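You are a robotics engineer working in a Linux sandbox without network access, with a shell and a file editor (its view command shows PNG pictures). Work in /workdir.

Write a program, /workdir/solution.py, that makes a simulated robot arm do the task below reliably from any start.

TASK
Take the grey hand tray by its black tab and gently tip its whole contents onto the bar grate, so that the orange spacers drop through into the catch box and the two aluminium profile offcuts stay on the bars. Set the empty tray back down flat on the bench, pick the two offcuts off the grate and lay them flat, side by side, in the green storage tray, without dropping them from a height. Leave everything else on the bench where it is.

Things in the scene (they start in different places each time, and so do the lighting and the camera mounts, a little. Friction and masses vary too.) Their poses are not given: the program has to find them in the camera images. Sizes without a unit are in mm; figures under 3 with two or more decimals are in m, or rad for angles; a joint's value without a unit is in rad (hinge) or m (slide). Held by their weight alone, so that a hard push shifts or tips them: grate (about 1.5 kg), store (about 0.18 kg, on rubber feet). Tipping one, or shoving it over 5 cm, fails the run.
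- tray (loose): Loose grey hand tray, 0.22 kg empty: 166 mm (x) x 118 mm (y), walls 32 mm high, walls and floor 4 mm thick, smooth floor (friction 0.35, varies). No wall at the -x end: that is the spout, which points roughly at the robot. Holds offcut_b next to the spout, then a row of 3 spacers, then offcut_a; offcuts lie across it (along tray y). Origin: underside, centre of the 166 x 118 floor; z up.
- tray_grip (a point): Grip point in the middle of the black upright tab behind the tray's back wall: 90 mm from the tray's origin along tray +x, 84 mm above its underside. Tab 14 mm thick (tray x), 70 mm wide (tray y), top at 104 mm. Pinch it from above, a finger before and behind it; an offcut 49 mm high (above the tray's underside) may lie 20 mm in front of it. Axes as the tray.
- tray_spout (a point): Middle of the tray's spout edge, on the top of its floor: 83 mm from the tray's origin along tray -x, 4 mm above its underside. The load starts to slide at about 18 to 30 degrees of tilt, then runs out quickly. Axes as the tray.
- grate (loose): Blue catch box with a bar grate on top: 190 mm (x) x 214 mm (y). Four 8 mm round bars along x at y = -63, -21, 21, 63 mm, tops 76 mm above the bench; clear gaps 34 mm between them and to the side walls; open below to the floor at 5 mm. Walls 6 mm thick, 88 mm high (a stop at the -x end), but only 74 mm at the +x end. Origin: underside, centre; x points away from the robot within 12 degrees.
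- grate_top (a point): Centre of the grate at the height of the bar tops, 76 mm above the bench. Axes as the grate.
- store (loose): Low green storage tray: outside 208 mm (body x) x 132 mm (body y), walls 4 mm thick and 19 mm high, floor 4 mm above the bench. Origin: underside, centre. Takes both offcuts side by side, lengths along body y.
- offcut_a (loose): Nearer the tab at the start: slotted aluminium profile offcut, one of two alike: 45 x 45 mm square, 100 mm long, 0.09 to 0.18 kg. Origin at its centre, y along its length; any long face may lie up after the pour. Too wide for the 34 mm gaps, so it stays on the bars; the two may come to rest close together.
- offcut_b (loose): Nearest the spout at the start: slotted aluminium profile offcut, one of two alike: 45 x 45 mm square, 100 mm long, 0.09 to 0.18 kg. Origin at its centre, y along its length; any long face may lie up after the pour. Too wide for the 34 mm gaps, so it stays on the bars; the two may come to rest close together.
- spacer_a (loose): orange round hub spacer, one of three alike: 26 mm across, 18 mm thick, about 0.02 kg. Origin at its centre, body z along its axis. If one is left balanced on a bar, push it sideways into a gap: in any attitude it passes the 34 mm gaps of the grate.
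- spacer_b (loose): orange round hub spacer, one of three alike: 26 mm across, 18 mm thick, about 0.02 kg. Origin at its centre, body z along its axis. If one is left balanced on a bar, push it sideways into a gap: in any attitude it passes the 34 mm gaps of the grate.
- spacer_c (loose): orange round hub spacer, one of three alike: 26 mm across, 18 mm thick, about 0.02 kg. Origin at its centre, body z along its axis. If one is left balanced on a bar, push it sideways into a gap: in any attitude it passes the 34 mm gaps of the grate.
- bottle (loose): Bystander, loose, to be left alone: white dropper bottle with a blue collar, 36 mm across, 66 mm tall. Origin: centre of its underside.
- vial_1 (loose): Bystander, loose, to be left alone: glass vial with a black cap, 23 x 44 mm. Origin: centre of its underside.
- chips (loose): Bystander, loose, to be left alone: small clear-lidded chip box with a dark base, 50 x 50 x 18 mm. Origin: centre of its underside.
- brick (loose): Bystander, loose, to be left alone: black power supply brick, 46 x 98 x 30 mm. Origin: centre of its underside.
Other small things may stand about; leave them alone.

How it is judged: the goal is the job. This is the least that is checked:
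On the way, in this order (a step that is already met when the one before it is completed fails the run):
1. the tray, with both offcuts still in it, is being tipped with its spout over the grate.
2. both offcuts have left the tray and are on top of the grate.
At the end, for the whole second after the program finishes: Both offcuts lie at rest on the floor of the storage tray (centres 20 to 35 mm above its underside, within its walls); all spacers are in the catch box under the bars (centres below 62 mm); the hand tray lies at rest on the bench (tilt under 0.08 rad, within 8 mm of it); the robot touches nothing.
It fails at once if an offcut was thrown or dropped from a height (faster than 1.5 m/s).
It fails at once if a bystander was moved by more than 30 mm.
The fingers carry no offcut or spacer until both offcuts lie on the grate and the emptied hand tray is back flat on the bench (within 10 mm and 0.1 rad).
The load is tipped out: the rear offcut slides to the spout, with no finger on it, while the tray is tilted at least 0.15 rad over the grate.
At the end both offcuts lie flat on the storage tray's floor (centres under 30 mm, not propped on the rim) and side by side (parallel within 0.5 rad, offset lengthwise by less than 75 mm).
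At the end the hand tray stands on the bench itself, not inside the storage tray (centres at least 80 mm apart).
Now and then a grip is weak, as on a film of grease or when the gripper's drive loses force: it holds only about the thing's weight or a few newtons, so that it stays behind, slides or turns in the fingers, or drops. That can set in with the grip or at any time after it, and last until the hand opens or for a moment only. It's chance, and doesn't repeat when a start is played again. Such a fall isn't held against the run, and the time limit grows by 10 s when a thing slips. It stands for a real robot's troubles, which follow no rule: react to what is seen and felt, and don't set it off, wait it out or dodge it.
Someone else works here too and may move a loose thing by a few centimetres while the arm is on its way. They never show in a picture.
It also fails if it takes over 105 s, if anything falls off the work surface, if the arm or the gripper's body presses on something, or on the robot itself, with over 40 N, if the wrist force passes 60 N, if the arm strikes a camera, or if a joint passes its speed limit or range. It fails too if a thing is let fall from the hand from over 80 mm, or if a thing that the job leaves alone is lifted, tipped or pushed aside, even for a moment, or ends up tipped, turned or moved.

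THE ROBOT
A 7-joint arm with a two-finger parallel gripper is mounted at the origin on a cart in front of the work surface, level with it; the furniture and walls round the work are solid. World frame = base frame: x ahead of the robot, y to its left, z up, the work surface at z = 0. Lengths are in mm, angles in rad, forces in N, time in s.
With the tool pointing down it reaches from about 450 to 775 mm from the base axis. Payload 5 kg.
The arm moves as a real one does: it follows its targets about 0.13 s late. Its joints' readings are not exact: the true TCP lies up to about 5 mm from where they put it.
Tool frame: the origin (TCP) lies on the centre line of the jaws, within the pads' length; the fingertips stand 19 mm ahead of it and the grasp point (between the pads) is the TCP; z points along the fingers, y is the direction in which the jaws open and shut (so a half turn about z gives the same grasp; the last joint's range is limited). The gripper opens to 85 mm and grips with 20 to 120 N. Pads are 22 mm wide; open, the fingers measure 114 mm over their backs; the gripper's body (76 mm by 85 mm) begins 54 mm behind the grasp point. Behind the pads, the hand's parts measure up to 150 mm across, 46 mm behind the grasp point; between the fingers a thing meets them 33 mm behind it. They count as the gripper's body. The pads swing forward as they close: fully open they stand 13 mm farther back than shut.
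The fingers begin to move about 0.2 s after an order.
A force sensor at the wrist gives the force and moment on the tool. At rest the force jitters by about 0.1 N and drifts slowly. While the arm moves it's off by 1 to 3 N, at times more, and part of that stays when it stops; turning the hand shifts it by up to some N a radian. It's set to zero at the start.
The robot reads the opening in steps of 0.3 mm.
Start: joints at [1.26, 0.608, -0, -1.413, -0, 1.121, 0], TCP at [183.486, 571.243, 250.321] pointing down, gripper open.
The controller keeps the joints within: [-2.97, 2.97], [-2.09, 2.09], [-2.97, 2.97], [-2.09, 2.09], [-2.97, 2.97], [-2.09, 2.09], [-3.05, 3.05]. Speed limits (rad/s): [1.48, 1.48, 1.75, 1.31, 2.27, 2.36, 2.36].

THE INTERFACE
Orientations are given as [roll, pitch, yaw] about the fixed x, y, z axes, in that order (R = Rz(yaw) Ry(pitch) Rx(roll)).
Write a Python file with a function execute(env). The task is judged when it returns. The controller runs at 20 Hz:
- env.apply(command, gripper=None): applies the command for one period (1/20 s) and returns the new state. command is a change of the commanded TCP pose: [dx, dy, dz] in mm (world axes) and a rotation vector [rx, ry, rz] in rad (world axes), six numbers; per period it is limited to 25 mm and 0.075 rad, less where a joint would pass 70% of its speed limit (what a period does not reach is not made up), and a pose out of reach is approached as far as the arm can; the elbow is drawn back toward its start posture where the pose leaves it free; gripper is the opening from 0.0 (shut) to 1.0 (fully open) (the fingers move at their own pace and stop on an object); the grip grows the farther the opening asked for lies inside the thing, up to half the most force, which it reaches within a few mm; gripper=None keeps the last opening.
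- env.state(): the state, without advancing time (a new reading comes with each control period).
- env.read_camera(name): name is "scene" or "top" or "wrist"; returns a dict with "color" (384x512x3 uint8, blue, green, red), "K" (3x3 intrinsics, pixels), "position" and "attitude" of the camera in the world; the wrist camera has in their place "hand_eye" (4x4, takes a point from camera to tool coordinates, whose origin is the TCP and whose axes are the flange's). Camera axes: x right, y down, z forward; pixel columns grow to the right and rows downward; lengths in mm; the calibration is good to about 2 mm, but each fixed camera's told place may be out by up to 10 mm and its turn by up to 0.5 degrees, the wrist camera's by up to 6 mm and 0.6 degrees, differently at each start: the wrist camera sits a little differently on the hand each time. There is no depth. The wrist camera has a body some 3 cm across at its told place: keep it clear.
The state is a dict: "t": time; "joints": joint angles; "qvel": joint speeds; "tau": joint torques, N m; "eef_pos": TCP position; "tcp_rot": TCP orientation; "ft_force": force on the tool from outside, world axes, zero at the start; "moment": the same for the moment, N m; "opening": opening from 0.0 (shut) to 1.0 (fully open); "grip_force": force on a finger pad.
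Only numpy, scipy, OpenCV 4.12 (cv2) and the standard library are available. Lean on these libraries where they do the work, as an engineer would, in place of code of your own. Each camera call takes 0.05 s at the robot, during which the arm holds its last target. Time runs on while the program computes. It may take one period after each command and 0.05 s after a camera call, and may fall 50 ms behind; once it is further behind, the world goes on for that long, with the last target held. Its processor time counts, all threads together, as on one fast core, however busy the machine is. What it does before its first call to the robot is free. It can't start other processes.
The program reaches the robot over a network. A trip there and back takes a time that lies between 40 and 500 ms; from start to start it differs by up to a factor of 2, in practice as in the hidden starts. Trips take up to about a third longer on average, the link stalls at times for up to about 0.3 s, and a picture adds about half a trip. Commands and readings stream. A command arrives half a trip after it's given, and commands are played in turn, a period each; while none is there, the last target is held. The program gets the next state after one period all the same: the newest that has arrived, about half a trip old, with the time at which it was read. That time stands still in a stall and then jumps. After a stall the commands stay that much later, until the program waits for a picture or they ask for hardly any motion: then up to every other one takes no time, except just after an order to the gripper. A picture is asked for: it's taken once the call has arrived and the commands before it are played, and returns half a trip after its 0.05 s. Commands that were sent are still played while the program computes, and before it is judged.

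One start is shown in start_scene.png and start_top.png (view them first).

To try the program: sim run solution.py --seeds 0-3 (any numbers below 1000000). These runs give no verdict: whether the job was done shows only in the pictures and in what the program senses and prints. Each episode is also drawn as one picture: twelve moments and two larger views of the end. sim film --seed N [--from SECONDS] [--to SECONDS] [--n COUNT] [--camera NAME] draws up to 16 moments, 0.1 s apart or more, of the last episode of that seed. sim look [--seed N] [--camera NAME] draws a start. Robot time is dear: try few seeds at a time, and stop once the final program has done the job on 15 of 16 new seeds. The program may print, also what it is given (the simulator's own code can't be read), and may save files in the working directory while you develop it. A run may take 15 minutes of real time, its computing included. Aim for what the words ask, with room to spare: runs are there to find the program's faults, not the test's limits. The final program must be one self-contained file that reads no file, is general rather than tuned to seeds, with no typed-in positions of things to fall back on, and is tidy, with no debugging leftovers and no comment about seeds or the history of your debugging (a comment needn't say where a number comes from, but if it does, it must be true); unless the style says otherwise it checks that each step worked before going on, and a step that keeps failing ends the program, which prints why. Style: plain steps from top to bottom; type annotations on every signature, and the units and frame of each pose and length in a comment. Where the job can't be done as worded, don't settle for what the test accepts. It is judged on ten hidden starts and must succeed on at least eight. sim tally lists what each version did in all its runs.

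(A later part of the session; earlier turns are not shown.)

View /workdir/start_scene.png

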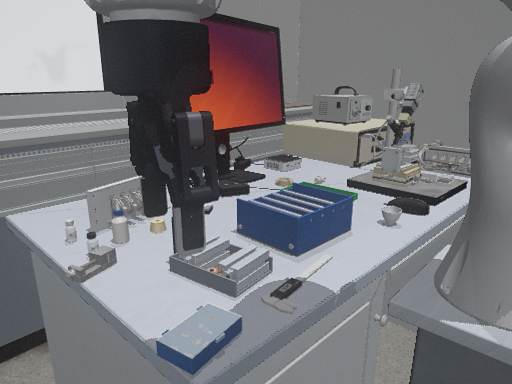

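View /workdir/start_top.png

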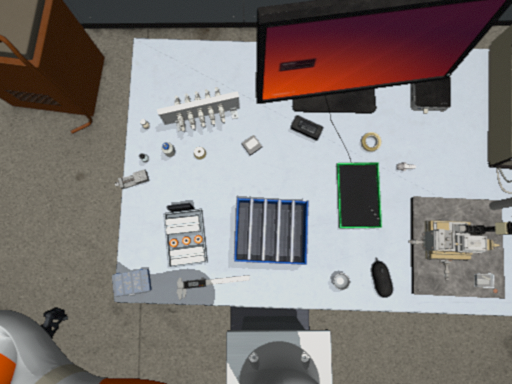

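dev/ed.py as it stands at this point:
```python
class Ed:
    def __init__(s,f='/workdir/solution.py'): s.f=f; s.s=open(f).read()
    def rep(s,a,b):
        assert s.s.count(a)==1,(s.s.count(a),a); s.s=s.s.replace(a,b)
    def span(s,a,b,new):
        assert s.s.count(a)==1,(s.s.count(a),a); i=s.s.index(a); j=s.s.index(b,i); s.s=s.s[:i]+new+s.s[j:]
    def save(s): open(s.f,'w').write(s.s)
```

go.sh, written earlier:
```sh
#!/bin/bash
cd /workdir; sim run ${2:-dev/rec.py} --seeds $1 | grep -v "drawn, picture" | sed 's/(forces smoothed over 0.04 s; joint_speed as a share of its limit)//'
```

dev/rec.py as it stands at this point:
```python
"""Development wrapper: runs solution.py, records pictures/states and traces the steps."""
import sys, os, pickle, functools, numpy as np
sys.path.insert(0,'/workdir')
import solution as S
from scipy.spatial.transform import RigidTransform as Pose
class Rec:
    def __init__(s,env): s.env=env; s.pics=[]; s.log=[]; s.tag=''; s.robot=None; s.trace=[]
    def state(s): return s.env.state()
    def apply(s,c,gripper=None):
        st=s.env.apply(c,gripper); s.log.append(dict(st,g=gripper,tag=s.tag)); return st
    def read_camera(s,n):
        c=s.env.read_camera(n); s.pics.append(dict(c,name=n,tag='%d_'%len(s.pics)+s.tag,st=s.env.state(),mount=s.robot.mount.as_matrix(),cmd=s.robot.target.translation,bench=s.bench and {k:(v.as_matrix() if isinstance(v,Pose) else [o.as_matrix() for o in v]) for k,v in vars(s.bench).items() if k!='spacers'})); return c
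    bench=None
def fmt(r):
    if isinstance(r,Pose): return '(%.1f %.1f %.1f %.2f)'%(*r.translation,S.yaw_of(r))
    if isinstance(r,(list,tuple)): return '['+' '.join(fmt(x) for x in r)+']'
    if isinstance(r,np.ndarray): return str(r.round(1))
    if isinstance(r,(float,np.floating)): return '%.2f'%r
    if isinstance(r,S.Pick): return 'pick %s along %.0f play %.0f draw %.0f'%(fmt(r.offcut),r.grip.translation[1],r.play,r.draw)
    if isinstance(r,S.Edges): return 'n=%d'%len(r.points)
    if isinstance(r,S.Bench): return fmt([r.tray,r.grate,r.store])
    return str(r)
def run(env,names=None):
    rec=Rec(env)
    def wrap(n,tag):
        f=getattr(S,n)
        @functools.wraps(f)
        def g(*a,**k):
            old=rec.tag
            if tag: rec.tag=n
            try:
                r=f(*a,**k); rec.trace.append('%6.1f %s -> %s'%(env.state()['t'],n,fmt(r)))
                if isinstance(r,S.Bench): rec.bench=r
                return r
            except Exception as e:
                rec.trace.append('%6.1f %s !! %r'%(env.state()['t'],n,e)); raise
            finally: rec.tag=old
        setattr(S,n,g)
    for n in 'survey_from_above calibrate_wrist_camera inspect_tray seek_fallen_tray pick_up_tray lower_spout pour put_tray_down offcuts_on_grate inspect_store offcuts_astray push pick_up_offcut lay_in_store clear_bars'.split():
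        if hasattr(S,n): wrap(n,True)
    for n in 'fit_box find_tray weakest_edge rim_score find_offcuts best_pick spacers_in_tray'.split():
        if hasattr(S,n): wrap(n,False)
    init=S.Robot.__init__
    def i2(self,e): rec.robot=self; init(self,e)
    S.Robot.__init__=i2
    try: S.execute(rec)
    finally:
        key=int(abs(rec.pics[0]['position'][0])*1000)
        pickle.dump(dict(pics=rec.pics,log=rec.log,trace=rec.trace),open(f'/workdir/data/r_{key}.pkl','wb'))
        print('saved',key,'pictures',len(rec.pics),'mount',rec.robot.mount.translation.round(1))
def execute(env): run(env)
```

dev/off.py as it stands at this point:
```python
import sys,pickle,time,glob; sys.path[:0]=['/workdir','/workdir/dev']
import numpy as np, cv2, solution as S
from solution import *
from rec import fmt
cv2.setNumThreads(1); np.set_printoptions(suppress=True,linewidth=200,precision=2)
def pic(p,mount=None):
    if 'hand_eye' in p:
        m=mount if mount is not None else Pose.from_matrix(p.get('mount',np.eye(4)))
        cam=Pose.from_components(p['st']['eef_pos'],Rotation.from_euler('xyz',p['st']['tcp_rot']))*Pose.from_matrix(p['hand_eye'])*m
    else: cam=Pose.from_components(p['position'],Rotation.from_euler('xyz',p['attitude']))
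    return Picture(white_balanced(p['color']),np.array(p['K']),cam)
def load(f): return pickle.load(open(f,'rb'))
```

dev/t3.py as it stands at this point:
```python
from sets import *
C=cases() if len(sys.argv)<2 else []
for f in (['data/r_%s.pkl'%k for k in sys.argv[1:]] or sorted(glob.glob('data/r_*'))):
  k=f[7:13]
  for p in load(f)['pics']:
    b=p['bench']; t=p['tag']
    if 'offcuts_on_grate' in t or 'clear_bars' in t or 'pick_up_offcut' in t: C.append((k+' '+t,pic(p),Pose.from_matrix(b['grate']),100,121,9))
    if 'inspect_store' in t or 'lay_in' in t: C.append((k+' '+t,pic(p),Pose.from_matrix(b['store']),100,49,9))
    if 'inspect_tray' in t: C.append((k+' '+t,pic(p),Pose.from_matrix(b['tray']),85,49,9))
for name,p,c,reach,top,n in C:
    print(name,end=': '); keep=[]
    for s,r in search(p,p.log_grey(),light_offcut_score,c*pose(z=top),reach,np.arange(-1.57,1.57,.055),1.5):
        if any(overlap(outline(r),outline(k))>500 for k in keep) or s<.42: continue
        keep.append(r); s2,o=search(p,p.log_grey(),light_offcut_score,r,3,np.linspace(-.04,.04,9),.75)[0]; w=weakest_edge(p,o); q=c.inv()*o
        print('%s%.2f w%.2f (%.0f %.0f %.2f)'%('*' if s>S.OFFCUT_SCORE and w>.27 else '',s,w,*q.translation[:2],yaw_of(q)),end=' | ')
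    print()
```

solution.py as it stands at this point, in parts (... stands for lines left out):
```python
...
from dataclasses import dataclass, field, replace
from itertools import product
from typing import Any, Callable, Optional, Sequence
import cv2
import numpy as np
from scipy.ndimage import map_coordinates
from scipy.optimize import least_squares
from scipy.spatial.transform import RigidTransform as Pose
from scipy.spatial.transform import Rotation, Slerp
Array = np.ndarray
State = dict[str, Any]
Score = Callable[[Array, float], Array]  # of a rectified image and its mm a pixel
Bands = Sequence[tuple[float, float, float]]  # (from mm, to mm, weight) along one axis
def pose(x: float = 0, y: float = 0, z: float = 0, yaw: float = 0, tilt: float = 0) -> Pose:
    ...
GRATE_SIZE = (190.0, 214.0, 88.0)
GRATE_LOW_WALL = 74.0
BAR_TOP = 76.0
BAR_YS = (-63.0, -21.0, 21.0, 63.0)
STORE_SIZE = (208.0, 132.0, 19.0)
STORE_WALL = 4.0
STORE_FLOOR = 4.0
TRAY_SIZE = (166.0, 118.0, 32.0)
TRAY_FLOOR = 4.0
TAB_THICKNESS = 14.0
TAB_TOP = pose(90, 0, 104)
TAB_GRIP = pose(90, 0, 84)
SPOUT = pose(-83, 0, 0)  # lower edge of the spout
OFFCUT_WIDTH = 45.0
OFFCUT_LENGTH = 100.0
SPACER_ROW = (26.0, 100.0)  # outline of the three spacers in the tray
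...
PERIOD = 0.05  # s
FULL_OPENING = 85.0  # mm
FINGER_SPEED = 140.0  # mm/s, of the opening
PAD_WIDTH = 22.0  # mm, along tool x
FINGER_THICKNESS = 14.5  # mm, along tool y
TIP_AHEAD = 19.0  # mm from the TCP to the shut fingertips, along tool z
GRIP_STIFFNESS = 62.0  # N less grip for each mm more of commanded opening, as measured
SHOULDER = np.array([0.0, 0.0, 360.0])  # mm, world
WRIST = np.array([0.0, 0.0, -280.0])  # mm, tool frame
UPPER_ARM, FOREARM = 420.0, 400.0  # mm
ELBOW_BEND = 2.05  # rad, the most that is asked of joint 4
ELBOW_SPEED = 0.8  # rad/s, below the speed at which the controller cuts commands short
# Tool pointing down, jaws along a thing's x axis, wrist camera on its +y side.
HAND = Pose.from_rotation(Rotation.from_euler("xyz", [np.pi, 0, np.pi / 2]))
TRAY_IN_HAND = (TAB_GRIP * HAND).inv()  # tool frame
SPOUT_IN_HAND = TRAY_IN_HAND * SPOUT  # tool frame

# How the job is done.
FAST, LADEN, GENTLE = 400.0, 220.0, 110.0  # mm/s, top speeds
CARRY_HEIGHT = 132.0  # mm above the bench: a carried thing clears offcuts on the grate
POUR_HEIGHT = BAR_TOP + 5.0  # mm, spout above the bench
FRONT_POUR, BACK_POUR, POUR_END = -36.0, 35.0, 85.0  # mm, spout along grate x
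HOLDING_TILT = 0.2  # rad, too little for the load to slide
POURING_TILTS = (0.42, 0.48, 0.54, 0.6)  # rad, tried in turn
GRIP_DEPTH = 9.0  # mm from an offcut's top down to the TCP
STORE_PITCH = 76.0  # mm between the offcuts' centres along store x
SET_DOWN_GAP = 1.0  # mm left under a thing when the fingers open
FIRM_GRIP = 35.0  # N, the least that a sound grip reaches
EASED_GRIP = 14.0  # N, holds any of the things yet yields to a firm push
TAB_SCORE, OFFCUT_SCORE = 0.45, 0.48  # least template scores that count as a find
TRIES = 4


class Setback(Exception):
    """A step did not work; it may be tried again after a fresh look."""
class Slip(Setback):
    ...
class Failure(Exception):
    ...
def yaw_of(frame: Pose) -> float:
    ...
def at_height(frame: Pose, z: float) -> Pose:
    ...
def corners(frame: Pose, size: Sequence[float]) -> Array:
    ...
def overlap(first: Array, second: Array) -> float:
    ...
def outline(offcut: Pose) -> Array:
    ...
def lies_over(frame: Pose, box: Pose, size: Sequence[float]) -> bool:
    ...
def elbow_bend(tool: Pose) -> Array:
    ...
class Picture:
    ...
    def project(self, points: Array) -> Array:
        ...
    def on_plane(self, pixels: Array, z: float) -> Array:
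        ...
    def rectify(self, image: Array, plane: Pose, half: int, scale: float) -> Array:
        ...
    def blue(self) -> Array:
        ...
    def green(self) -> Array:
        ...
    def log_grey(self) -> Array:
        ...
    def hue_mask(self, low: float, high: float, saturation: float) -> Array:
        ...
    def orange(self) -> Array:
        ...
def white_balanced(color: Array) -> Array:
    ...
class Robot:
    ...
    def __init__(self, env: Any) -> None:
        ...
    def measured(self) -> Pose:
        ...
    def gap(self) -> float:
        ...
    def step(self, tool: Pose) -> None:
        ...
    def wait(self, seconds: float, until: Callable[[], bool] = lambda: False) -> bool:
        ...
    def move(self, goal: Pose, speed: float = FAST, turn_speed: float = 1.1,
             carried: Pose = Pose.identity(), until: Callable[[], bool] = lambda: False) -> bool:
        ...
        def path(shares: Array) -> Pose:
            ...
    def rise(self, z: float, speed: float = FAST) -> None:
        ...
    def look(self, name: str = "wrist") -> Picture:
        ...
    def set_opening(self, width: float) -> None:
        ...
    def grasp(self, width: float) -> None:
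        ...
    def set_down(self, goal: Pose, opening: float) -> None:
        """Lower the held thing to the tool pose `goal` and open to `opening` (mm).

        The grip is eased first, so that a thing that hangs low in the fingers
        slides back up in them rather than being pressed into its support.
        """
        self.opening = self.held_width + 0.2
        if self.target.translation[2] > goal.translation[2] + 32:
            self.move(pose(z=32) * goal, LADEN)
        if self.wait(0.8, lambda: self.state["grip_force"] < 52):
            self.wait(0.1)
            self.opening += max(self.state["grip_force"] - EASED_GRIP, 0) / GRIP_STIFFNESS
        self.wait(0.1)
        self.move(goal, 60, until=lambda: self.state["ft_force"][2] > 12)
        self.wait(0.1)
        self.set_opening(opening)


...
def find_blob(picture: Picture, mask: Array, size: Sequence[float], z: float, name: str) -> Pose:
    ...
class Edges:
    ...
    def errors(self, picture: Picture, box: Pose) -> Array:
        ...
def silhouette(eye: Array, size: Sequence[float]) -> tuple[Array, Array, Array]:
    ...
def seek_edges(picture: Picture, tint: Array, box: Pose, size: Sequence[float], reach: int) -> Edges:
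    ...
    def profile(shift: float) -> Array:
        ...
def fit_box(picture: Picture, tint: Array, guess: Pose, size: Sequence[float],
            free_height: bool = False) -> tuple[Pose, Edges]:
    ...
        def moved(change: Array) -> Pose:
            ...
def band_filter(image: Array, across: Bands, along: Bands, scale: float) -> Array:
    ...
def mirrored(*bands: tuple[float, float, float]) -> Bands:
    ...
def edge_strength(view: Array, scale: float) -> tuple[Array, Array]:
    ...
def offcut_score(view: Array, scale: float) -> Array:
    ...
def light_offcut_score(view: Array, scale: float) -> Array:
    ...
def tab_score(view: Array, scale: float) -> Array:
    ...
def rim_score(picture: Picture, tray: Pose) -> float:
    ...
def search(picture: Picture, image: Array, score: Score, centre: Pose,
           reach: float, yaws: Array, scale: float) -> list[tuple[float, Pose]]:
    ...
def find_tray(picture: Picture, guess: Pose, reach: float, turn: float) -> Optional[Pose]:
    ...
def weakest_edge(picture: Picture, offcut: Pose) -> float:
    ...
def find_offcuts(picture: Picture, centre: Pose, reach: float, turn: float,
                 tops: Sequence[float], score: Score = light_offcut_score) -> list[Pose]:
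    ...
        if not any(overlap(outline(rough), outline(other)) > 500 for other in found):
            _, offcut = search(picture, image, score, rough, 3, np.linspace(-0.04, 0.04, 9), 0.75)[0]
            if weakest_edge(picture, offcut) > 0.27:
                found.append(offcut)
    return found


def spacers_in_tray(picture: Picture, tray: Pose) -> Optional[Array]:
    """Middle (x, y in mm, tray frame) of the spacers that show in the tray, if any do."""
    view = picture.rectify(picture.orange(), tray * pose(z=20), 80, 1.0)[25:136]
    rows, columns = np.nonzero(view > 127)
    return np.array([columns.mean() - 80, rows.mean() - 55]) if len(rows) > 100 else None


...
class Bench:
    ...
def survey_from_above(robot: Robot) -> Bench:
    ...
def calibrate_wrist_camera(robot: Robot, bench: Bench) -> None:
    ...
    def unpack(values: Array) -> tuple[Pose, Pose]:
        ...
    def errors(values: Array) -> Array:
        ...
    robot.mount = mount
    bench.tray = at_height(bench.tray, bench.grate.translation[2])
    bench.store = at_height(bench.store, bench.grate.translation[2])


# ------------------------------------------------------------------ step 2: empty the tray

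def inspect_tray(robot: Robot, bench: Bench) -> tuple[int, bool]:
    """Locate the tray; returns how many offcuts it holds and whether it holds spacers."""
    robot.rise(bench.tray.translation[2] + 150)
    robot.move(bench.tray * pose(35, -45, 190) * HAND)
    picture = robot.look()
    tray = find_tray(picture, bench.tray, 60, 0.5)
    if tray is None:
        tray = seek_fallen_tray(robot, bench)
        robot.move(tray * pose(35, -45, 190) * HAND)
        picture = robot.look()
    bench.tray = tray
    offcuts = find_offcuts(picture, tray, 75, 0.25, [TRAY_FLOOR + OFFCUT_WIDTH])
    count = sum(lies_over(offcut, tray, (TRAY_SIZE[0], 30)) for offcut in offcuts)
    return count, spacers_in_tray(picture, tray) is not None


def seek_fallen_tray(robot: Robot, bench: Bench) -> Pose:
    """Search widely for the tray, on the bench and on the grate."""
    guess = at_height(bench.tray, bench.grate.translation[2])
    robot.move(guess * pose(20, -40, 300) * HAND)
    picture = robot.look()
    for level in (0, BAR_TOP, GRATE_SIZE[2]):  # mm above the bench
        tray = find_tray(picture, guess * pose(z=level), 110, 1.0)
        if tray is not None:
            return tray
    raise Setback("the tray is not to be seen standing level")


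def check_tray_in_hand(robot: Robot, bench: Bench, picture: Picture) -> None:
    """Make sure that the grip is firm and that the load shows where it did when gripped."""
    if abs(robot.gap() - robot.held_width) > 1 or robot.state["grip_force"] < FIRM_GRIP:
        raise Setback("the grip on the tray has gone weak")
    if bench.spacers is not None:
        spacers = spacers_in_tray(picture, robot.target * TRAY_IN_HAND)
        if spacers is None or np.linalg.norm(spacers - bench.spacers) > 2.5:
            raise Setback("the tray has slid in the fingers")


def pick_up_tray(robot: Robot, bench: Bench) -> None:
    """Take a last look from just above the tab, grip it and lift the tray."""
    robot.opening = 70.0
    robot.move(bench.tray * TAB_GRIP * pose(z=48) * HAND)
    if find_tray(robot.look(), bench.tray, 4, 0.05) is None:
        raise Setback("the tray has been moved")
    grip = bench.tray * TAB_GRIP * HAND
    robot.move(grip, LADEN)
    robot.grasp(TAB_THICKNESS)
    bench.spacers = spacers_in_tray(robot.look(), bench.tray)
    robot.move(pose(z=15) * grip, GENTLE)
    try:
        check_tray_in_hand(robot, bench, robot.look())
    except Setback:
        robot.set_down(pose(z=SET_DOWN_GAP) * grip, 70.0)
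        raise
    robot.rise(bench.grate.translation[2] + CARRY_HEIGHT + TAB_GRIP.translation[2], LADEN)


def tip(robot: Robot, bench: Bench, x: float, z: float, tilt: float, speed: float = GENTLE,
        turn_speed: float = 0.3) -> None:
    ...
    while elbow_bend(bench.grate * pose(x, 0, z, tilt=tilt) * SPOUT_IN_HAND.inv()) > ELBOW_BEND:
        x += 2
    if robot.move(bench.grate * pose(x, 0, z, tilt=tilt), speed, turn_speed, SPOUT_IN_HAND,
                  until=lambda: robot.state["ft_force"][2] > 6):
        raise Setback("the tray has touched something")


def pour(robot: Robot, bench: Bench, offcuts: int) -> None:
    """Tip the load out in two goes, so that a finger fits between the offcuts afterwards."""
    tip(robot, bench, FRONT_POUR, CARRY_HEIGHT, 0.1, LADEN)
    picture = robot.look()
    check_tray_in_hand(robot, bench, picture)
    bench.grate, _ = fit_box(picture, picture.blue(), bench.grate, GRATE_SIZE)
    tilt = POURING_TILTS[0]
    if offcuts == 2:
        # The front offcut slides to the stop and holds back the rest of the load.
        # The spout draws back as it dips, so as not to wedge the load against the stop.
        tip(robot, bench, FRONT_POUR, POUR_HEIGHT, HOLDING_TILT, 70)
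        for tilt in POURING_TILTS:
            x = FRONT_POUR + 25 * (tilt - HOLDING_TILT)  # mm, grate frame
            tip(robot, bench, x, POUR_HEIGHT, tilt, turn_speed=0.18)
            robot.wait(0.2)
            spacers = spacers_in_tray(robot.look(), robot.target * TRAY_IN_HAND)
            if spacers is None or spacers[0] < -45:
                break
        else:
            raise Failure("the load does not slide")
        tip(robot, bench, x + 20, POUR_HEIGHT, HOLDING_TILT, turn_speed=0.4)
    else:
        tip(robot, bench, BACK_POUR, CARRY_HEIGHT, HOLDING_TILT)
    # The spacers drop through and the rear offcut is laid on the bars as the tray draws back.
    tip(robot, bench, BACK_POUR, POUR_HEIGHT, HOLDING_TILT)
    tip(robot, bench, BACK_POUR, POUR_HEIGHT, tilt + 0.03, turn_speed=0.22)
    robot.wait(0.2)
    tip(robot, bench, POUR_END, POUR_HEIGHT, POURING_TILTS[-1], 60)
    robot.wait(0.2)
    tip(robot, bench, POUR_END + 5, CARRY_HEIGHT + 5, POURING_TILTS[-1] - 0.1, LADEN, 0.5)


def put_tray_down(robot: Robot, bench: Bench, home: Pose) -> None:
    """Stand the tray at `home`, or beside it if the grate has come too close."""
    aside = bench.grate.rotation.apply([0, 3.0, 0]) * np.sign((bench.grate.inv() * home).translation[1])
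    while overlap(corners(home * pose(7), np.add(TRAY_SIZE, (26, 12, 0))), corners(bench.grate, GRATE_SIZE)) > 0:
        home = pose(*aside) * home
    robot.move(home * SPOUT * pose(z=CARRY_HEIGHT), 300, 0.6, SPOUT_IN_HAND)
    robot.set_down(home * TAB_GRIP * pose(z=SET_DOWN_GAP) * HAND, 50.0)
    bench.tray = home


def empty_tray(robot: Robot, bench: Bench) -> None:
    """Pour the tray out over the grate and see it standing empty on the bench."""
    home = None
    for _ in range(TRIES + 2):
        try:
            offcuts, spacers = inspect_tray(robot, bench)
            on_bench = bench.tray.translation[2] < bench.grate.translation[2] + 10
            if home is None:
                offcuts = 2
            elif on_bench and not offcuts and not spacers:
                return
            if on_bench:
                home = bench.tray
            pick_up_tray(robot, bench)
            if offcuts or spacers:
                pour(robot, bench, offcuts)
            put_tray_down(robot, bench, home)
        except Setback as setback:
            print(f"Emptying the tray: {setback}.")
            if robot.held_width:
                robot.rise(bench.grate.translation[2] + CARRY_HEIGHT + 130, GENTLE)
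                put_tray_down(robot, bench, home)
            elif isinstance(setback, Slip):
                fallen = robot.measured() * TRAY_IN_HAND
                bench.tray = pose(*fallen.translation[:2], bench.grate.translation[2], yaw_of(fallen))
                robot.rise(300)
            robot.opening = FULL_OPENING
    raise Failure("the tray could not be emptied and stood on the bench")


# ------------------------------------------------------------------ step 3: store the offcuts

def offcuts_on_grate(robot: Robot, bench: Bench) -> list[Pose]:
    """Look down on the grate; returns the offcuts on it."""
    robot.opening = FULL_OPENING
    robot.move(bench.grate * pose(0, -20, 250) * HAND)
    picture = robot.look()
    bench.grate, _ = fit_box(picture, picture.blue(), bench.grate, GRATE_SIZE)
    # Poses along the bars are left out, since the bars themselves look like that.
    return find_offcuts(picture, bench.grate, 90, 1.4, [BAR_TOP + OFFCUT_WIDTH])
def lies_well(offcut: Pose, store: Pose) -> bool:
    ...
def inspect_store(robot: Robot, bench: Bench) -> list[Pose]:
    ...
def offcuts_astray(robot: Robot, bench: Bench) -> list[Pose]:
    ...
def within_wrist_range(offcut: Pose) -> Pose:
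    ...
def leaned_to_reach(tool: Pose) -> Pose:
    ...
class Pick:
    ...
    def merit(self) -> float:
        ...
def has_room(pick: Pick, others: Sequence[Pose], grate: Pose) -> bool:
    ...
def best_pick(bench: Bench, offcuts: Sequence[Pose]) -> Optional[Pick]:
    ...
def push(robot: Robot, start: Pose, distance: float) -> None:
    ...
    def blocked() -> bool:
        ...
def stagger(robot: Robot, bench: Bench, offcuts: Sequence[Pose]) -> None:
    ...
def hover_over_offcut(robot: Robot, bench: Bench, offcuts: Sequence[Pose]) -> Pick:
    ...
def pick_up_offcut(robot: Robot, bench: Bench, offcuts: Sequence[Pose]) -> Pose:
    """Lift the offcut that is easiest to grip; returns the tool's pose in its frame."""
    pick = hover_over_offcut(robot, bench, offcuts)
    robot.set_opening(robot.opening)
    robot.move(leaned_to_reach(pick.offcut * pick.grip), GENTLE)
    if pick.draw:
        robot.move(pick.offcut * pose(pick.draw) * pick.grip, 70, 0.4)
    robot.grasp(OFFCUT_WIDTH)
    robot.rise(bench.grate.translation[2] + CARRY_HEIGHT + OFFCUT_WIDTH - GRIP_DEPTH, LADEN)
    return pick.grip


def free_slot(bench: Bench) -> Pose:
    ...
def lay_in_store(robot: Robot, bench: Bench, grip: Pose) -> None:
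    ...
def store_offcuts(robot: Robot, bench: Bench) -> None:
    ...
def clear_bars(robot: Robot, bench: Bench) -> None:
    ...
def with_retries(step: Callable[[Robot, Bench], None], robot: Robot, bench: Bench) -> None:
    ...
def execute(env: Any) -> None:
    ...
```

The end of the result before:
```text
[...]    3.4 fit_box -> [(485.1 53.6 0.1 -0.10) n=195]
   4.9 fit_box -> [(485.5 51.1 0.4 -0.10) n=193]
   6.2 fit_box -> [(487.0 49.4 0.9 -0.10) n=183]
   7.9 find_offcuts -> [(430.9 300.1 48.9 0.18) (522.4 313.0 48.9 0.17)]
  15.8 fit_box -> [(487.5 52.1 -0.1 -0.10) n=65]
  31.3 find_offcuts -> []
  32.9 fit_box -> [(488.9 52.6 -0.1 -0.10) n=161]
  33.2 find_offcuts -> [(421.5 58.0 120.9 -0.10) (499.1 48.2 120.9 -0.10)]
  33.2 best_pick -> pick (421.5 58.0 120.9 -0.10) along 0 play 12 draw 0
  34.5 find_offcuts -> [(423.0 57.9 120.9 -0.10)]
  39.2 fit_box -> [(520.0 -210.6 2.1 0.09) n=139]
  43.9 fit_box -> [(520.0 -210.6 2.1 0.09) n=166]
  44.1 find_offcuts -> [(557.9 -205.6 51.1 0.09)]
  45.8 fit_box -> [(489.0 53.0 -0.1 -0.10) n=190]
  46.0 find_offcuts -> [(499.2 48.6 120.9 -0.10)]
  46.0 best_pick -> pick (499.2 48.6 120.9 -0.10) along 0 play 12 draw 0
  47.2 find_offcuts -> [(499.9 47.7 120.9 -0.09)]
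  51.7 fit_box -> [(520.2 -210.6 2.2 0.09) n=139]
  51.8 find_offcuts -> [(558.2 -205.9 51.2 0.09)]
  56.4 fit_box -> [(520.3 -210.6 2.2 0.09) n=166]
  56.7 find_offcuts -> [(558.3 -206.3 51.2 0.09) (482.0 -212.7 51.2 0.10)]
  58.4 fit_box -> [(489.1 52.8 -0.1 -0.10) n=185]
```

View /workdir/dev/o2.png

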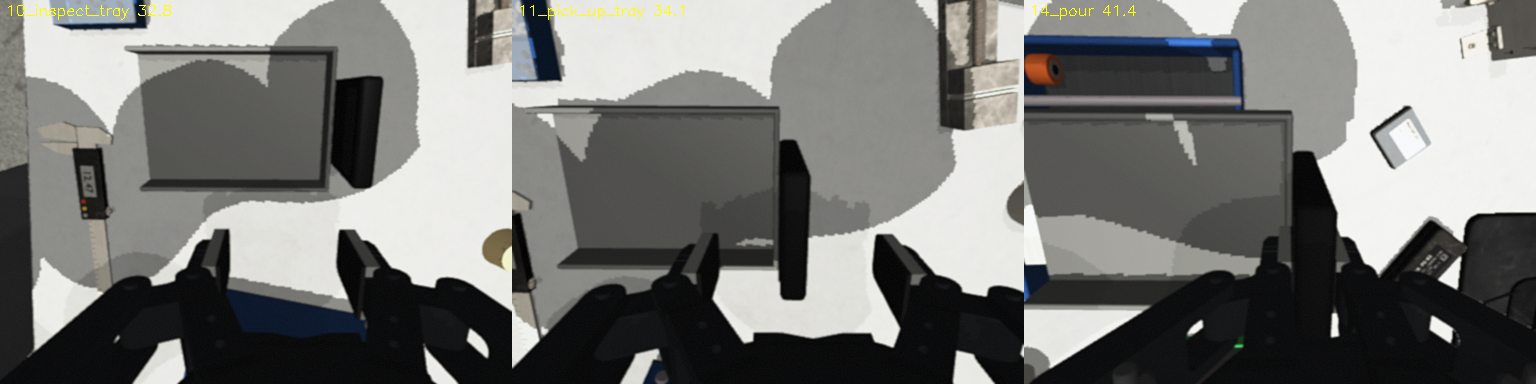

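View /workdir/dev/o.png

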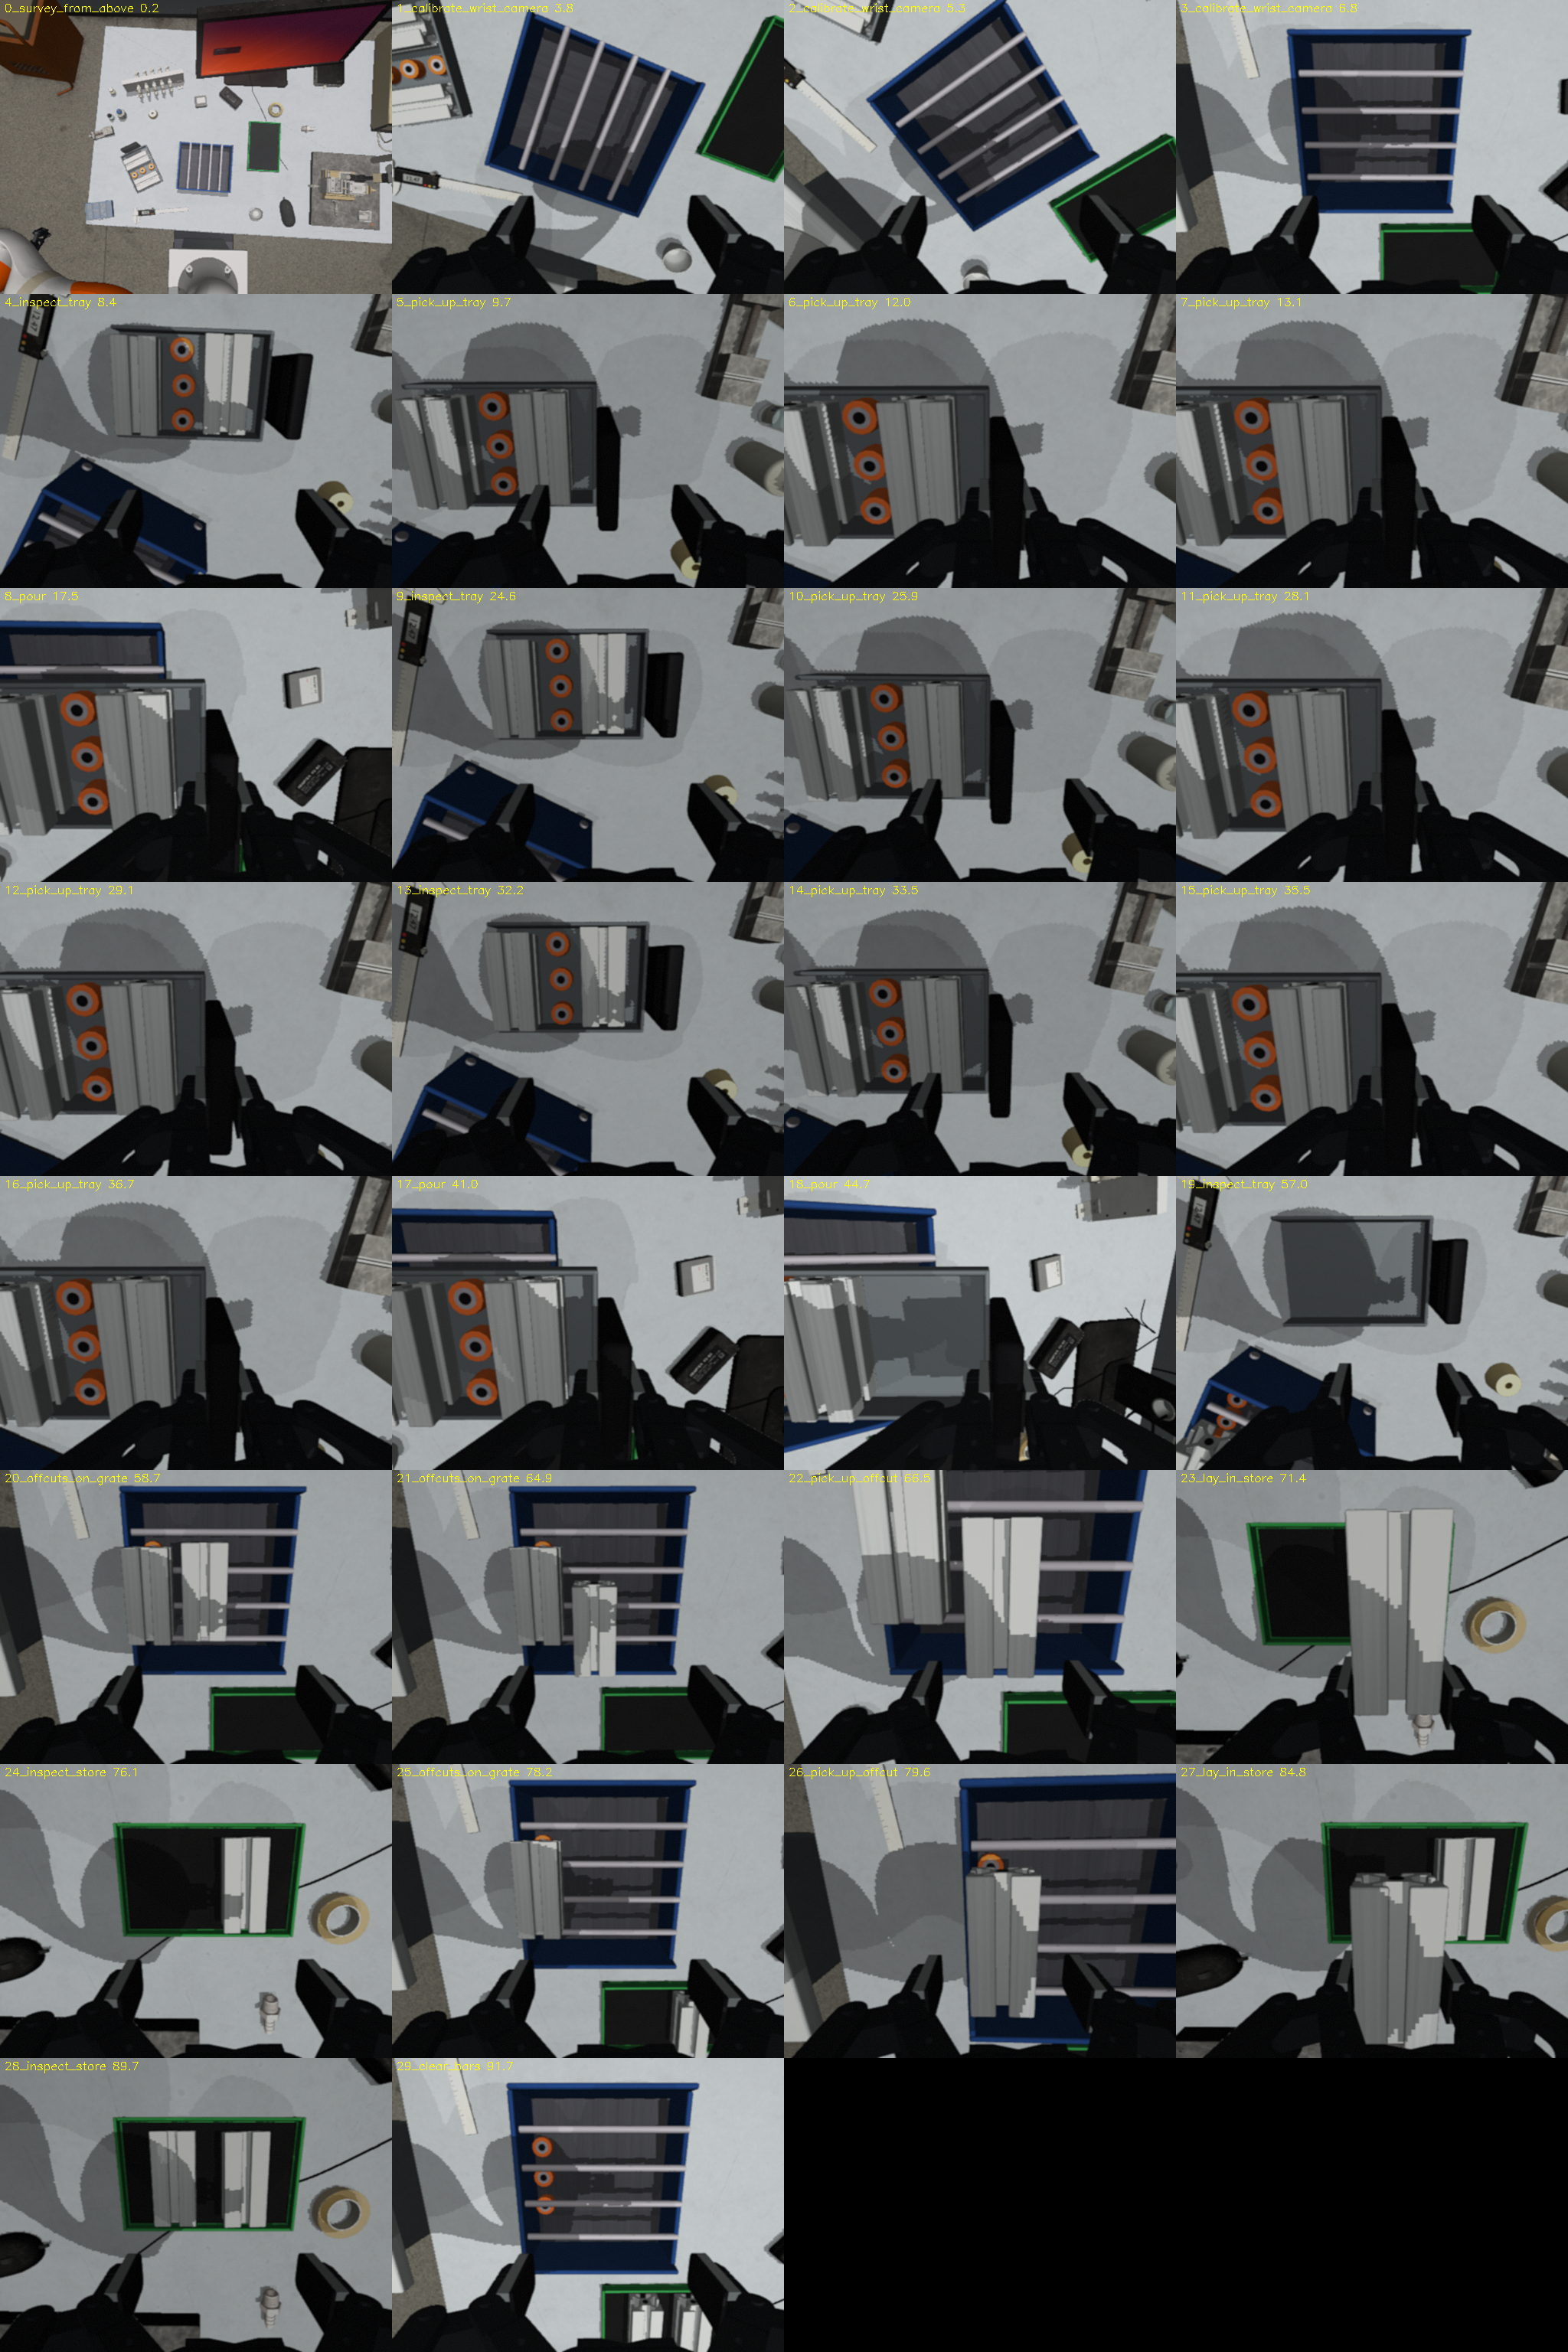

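```bash
cd /workdir/dev; python3 - <<'E'
from ed import Ed
e=Ed()
e.rep("-36.0, 35.0, 85.0","-36.0, 52.0, 98.0")
e.rep("EASED_GRIP = 14.0","EASED_GRIP = 12.0")
e.rep("FAST, LADEN, GENTLE = 400.0, 220.0, 110.0","FAST, LADEN, GENTLE = 400.0, 280.0, 120.0")
e.rep('''CARRY_HEIGHT = 132.0  # mm above the bench: a carried thing clears offcuts on the grate
''','''OVER_WALLS = 110.0  # mm above the bench: a carried thing clears the grate
OVER_OFFCUTS = 134.0  # mm above the bench: it clears offcuts on the grate as well
''')
e.rep('''        self.opening = self.held_width + 0.2
''','''        self.opening = self.gap() + (self.state["grip_force"] - 40) / GRIP_STIFFNESS
''')
e.span('def check_tray_in_hand','def pick_up_tray','''def tray_sag(robot: Robot, bench: Bench, picture: Picture) -> float:
    """How much lower (mm, at most) the spout hangs in the hand than when it was gripped.

    The camera sees the spacers at a slant, so they seem to shift as the tray slides down.
    """
    if bench.spacers is None:
        return 0.0
    spacers = spacers_in_tray(picture, robot.target * TRAY_IN_HAND)
    return np.inf if spacers is None else 1.7 * float(np.linalg.norm(spacers - bench.spacers))


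''')
e.span('''    try:
        check_tray_in_hand''','def tip','''    if tray_sag(robot, bench, robot.look()) > 4 or robot.state["grip_force"] < FIRM_GRIP:
        robot.set_down(pose(z=SET_DOWN_GAP) * grip, 70.0)
        raise Setback("the tray did not come up firmly")


''')
e.span('def pour','def put_tray_down','''def pour(robot: Robot, bench: Bench, offcuts: int) -> None:
    """Tip the load out in two goes, so that a finger fits between the offcuts afterwards."""
    clear = OVER_WALLS if offcuts == 2 else OVER_OFFCUTS  # mm above the bench
    robot.rise(bench.grate.translation[2] + clear + TAB_GRIP.translation[2], LADEN)
    tip(robot, bench, FRONT_POUR, clear, 0.1, LADEN)
    picture = robot.look()
    sag = tray_sag(robot, bench, picture)
    if sag > 14:
        raise Setback("the tray has slid in the fingers")
    bench.grate, _ = fit_box(picture, picture.blue(), bench.grate, GRATE_SIZE)
    height, tilt = POUR_HEIGHT + sag, POURING_TILTS[0]  # mm above the bench, rad
    if offcuts == 2:
        # The front offcut slides to the stop and holds back the rest of the load.
        # The spout draws back as it dips, so as not to wedge the load against the stop.
        tip(robot, bench, FRONT_POUR, height, HOLDING_TILT, 70)
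        for tilt in POURING_TILTS:
            x = FRONT_POUR + 25 * (tilt - HOLDING_TILT)  # mm, grate frame
            tip(robot, bench, x, height, tilt, turn_speed=0.2)
            robot.wait(0.2)
            spacers = spacers_in_tray(robot.look(), robot.target * TRAY_IN_HAND)
            if spacers is None or spacers[0] < -45:
                break
        else:
            raise Failure("the load does not slide")
        tip(robot, bench, x + 20, height, HOLDING_TILT, turn_speed=0.4)
    else:
        tip(robot, bench, BACK_POUR, clear, HOLDING_TILT)
    # The spacers drop through and the rear offcut is laid on the bars as the tray draws back.
    tip(robot, bench, BACK_POUR, height, HOLDING_TILT + 0.05)
    tip(robot, bench, BACK_POUR, height, tilt + 0.02, turn_speed=0.2)
    robot.wait(0.2)
    tip(robot, bench, POUR_END, height, POURING_TILTS[-1], 60)
    robot.wait(0.2)
    tip(robot, bench, POUR_END, OVER_OFFCUTS + sag, POURING_TILTS[-1] - 0.1, LADEN, 0.5)


''')
e.rep('''    robot.move(home * SPOUT * pose(z=CARRY_HEIGHT), 300, 0.6, SPOUT_IN_HAND)''','''    clear = bench.grate.translation[2] + OVER_OFFCUTS  # mm, world height of the spout
    robot.rise(clear + (robot.target.translation - (robot.target * SPOUT_IN_HAND).translation)[2], LADEN)
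    robot.move(at_height(home * SPOUT, clear), 320, 0.6, SPOUT_IN_HAND)''')
e.span('def empty_tray','# ------------------------------------------------------------------ step 3','''def empty_tray(robot: Robot, bench: Bench) -> None:
    """Pour the tray out over the grate and see it standing empty on the bench."""
    home = bench.tray
    offcuts, poured, dropped = 2, False, False
    for _ in range(2 * TRIES):
        try:
            picture = locate_tray(robot, bench, dropped)
            on_bench = bench.tray.translation[2] < bench.grate.translation[2] + 10
            if on_bench:
                home = bench.tray
            if poured:
                offcuts = 0
            elif bench.spacers is not None:  # the tray has been lifted before
                offcuts = offcuts_in_tray(picture, bench.tray)
            loaded = offcuts > 0 or spacers_in_tray(picture, bench.tray) is not None
            if on_bench and not loaded:
                return
            dropped = False
            pick_up_tray(robot, bench)
            if loaded:
                pour(robot, bench, offcuts)
                poured = True
            put_tray_down(robot, bench, home)
        except Setback as setback:
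            print(f"Emptying the tray: {setback}.")
            if robot.held_width:
                put_tray_down(robot, bench, home)
            elif isinstance(setback, Slip):
                fallen = robot.measured() * TRAY_IN_HAND
                bench.tray = pose(*fallen.translation[:2], bench.grate.translation[2], yaw_of(fallen))
                dropped = True
    raise Failure("the tray could not be emptied and stood on the bench")


''')
e.span('def inspect_tray','def seek_fallen_tray','''def locate_tray(robot: Robot, bench: Bench, dropped: bool) -> Picture:
    """Find the tray with the wrist camera; returns the picture that shows it."""
    robot.opening = FULL_OPENING if robot.target.translation[2] > 150 else robot.opening
    if dropped:
        bench.tray = seek_fallen_tray(robot, bench)
    robot.rise(bench.tray.translation[2] + 150)
    robot.opening = FULL_OPENING
    robot.move(bench.tray * pose(35, -45, 190) * HAND)
    picture = robot.look()
    tray = find_tray(picture, bench.tray, 60, 0.5)
    if tray is None and not dropped:
        return locate_tray(robot, bench, dropped=True)
    if tray is None:
        raise Setback("the tray is not where it seemed to be")
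    bench.tray = tray
    return picture


''')
e.rep('''    robot.opening = FULL_OPENING if robot.target.translation[2] > 150 else robot.opening
''','')
e.rep('''    robot.move(guess * pose(20, -40, 300) * HAND)
''','''    robot.rise(300)
    robot.opening = FULL_OPENING
    robot.move(guess * pose(20, -40, 300) * HAND)
''')
e.rep('''def spacers_in_tray''','''def offcuts_in_tray(picture: Picture, tray: Pose) -> int:
    """How many offcuts lie in the tray. Its walls can look like one, so the slot has to show."""
    count = 0
    for offcut in find_offcuts(picture, tray, 75, 0.25, [TRAY_FLOOR + OFFCUT_WIDTH]):
        across_x, _ = edge_strength(picture.rectify(picture.log_grey(), offcut, 75, 0.75), 0.75)
        slot = band_filter(across_x, mirrored((4, 6, 1)), [(-47, 47, 1)], 0.75)[75, 75]
        count += lies_over(offcut, tray, (TRAY_SIZE[0], 30)) and slot > 0.25
    return count


def spacers_in_tray''')
e.rep("CARRY_HEIGHT + OFFCUT_WIDTH - GRIP_DEPTH","OVER_OFFCUTS + OFFCUT_WIDTH - GRIP_DEPTH")
e.save()
r=Ed('rec.py')
r.rep("inspect_tray","locate_tray"); r.rep("rim_score find_offcuts","rim_score tray_sag offcuts_in_tray find_offcuts")
r.rep("    if isinstance(r,S.Edges)","    if isinstance(r,S.Picture): return 'picture'\n    if isinstance(r,S.Edges)")
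r.save()
E
cd ..; grep -n CARRY_H solution.py; sed -i "s/'inspect_tray' in t/'inspect_tray' in t or 'locate_tray' in t/" dev/t3.py
cat > dev/t.py <<'E'
from off import *
for f in sorted(glob.glob('data/r_*')):
  for p in load(f)['pics']:
    if 'inspect_tray' in p['tag']:
        P=pic(p); t=find_tray(P,Pose.from_matrix(p['bench']['tray']),60,.5); o=[]
        for c in find_offcuts(P,t,75,.25,[49]):
            ax,_=edge_strength(P.rectify(P.log_grey(),c,75,.75),.75); o.append(band_filter(ax, mirrored((4, 6, 1)), [(-47, 47, 1)], 0.75)[75, 75])
        print(f,p['tag'],offcuts_in_tray(P,t),np.round(o,2))
E
python3 dev/t.py
cat > dev/low.py <<'E'
import sys; sys.path.insert(0,'/workdir/dev')
import rec
def execute(env):
    rec.S.SET_DOWN_GAP=-3.0
    rec.run(env)
E
dev/go.sh 5,8,9 dev/low.py
```

```text
data/r_378835.pkl 4_inspect_tray 2 [0.64 0.63]
data/r_378835.pkl 10_inspect_tray 0 [0.03]
data/r_378835.pkl 15_inspect_tray 0 [0.04]
data/r_378835.pkl 20_inspect_tray 0 [0.04]
data/r_378835.pkl 25_inspect_tray 0 [0.04]
data/r_384846.pkl 4_inspect_tray 2 [0.63 0.61]
data/r_384846.pkl 9_inspect_tray 2 [0.59 0.65]
data/r_384846.pkl 13_inspect_tray 2 [0.6  0.62]
data/r_384846.pkl 19_inspect_tray 0 []
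data/r_400463.pkl 4_inspect_tray 2 [0.69 0.69]
data/r_400463.pkl 10_inspect_tray 0 []
data/r_403159.pkl 4_inspect_tray 2 [0.61 0.66]
data/r_403159.pkl 10_inspect_tray 0 []
data/r_404712.pkl 4_inspect_tray 2 [0.62 0.48]
data/r_404712.pkl 10_inspect_tray 0 []
seed 5: ran (66.58 s, 1.98 s of it while the program computed)
  peaks : {'wrist_N': 29.68, 'joint_speed': 0.45}
  printed:
    Storing the offcuts: there was no room for the fingers.
    Done: both offcuts lie in the store and the bars are clear.
    saved 378835 pictures 21 mount [-0.1  1.8  0.6]
seed 8: ran (60.81 s, 1.61 s of it while the program computed)
  peaks : {'wrist_N': 43.16, 'joint_speed': 0.43}; upsets: ['grate was moved 16 mm at 32.5 s']
  printed:
    Done: both offcuts lie in the store and the bars are clear.
    saved 377618 pictures 20 mount [ 3.9 -2.7 -0.8]
seed 9: ran (58.53 s, 1.94 s of it while the program computed)
  peaks : {'wrist_N': 42.34, 'joint_speed': 0.46}; upsets: ['grate was moved 22 mm at 32.8 s']
  printed:
    Done: both offcuts lie in the store and the bars are clear.
    saved 378969 pictures 20 mount [-0.7 -2.4 -0.7]
3 run
```

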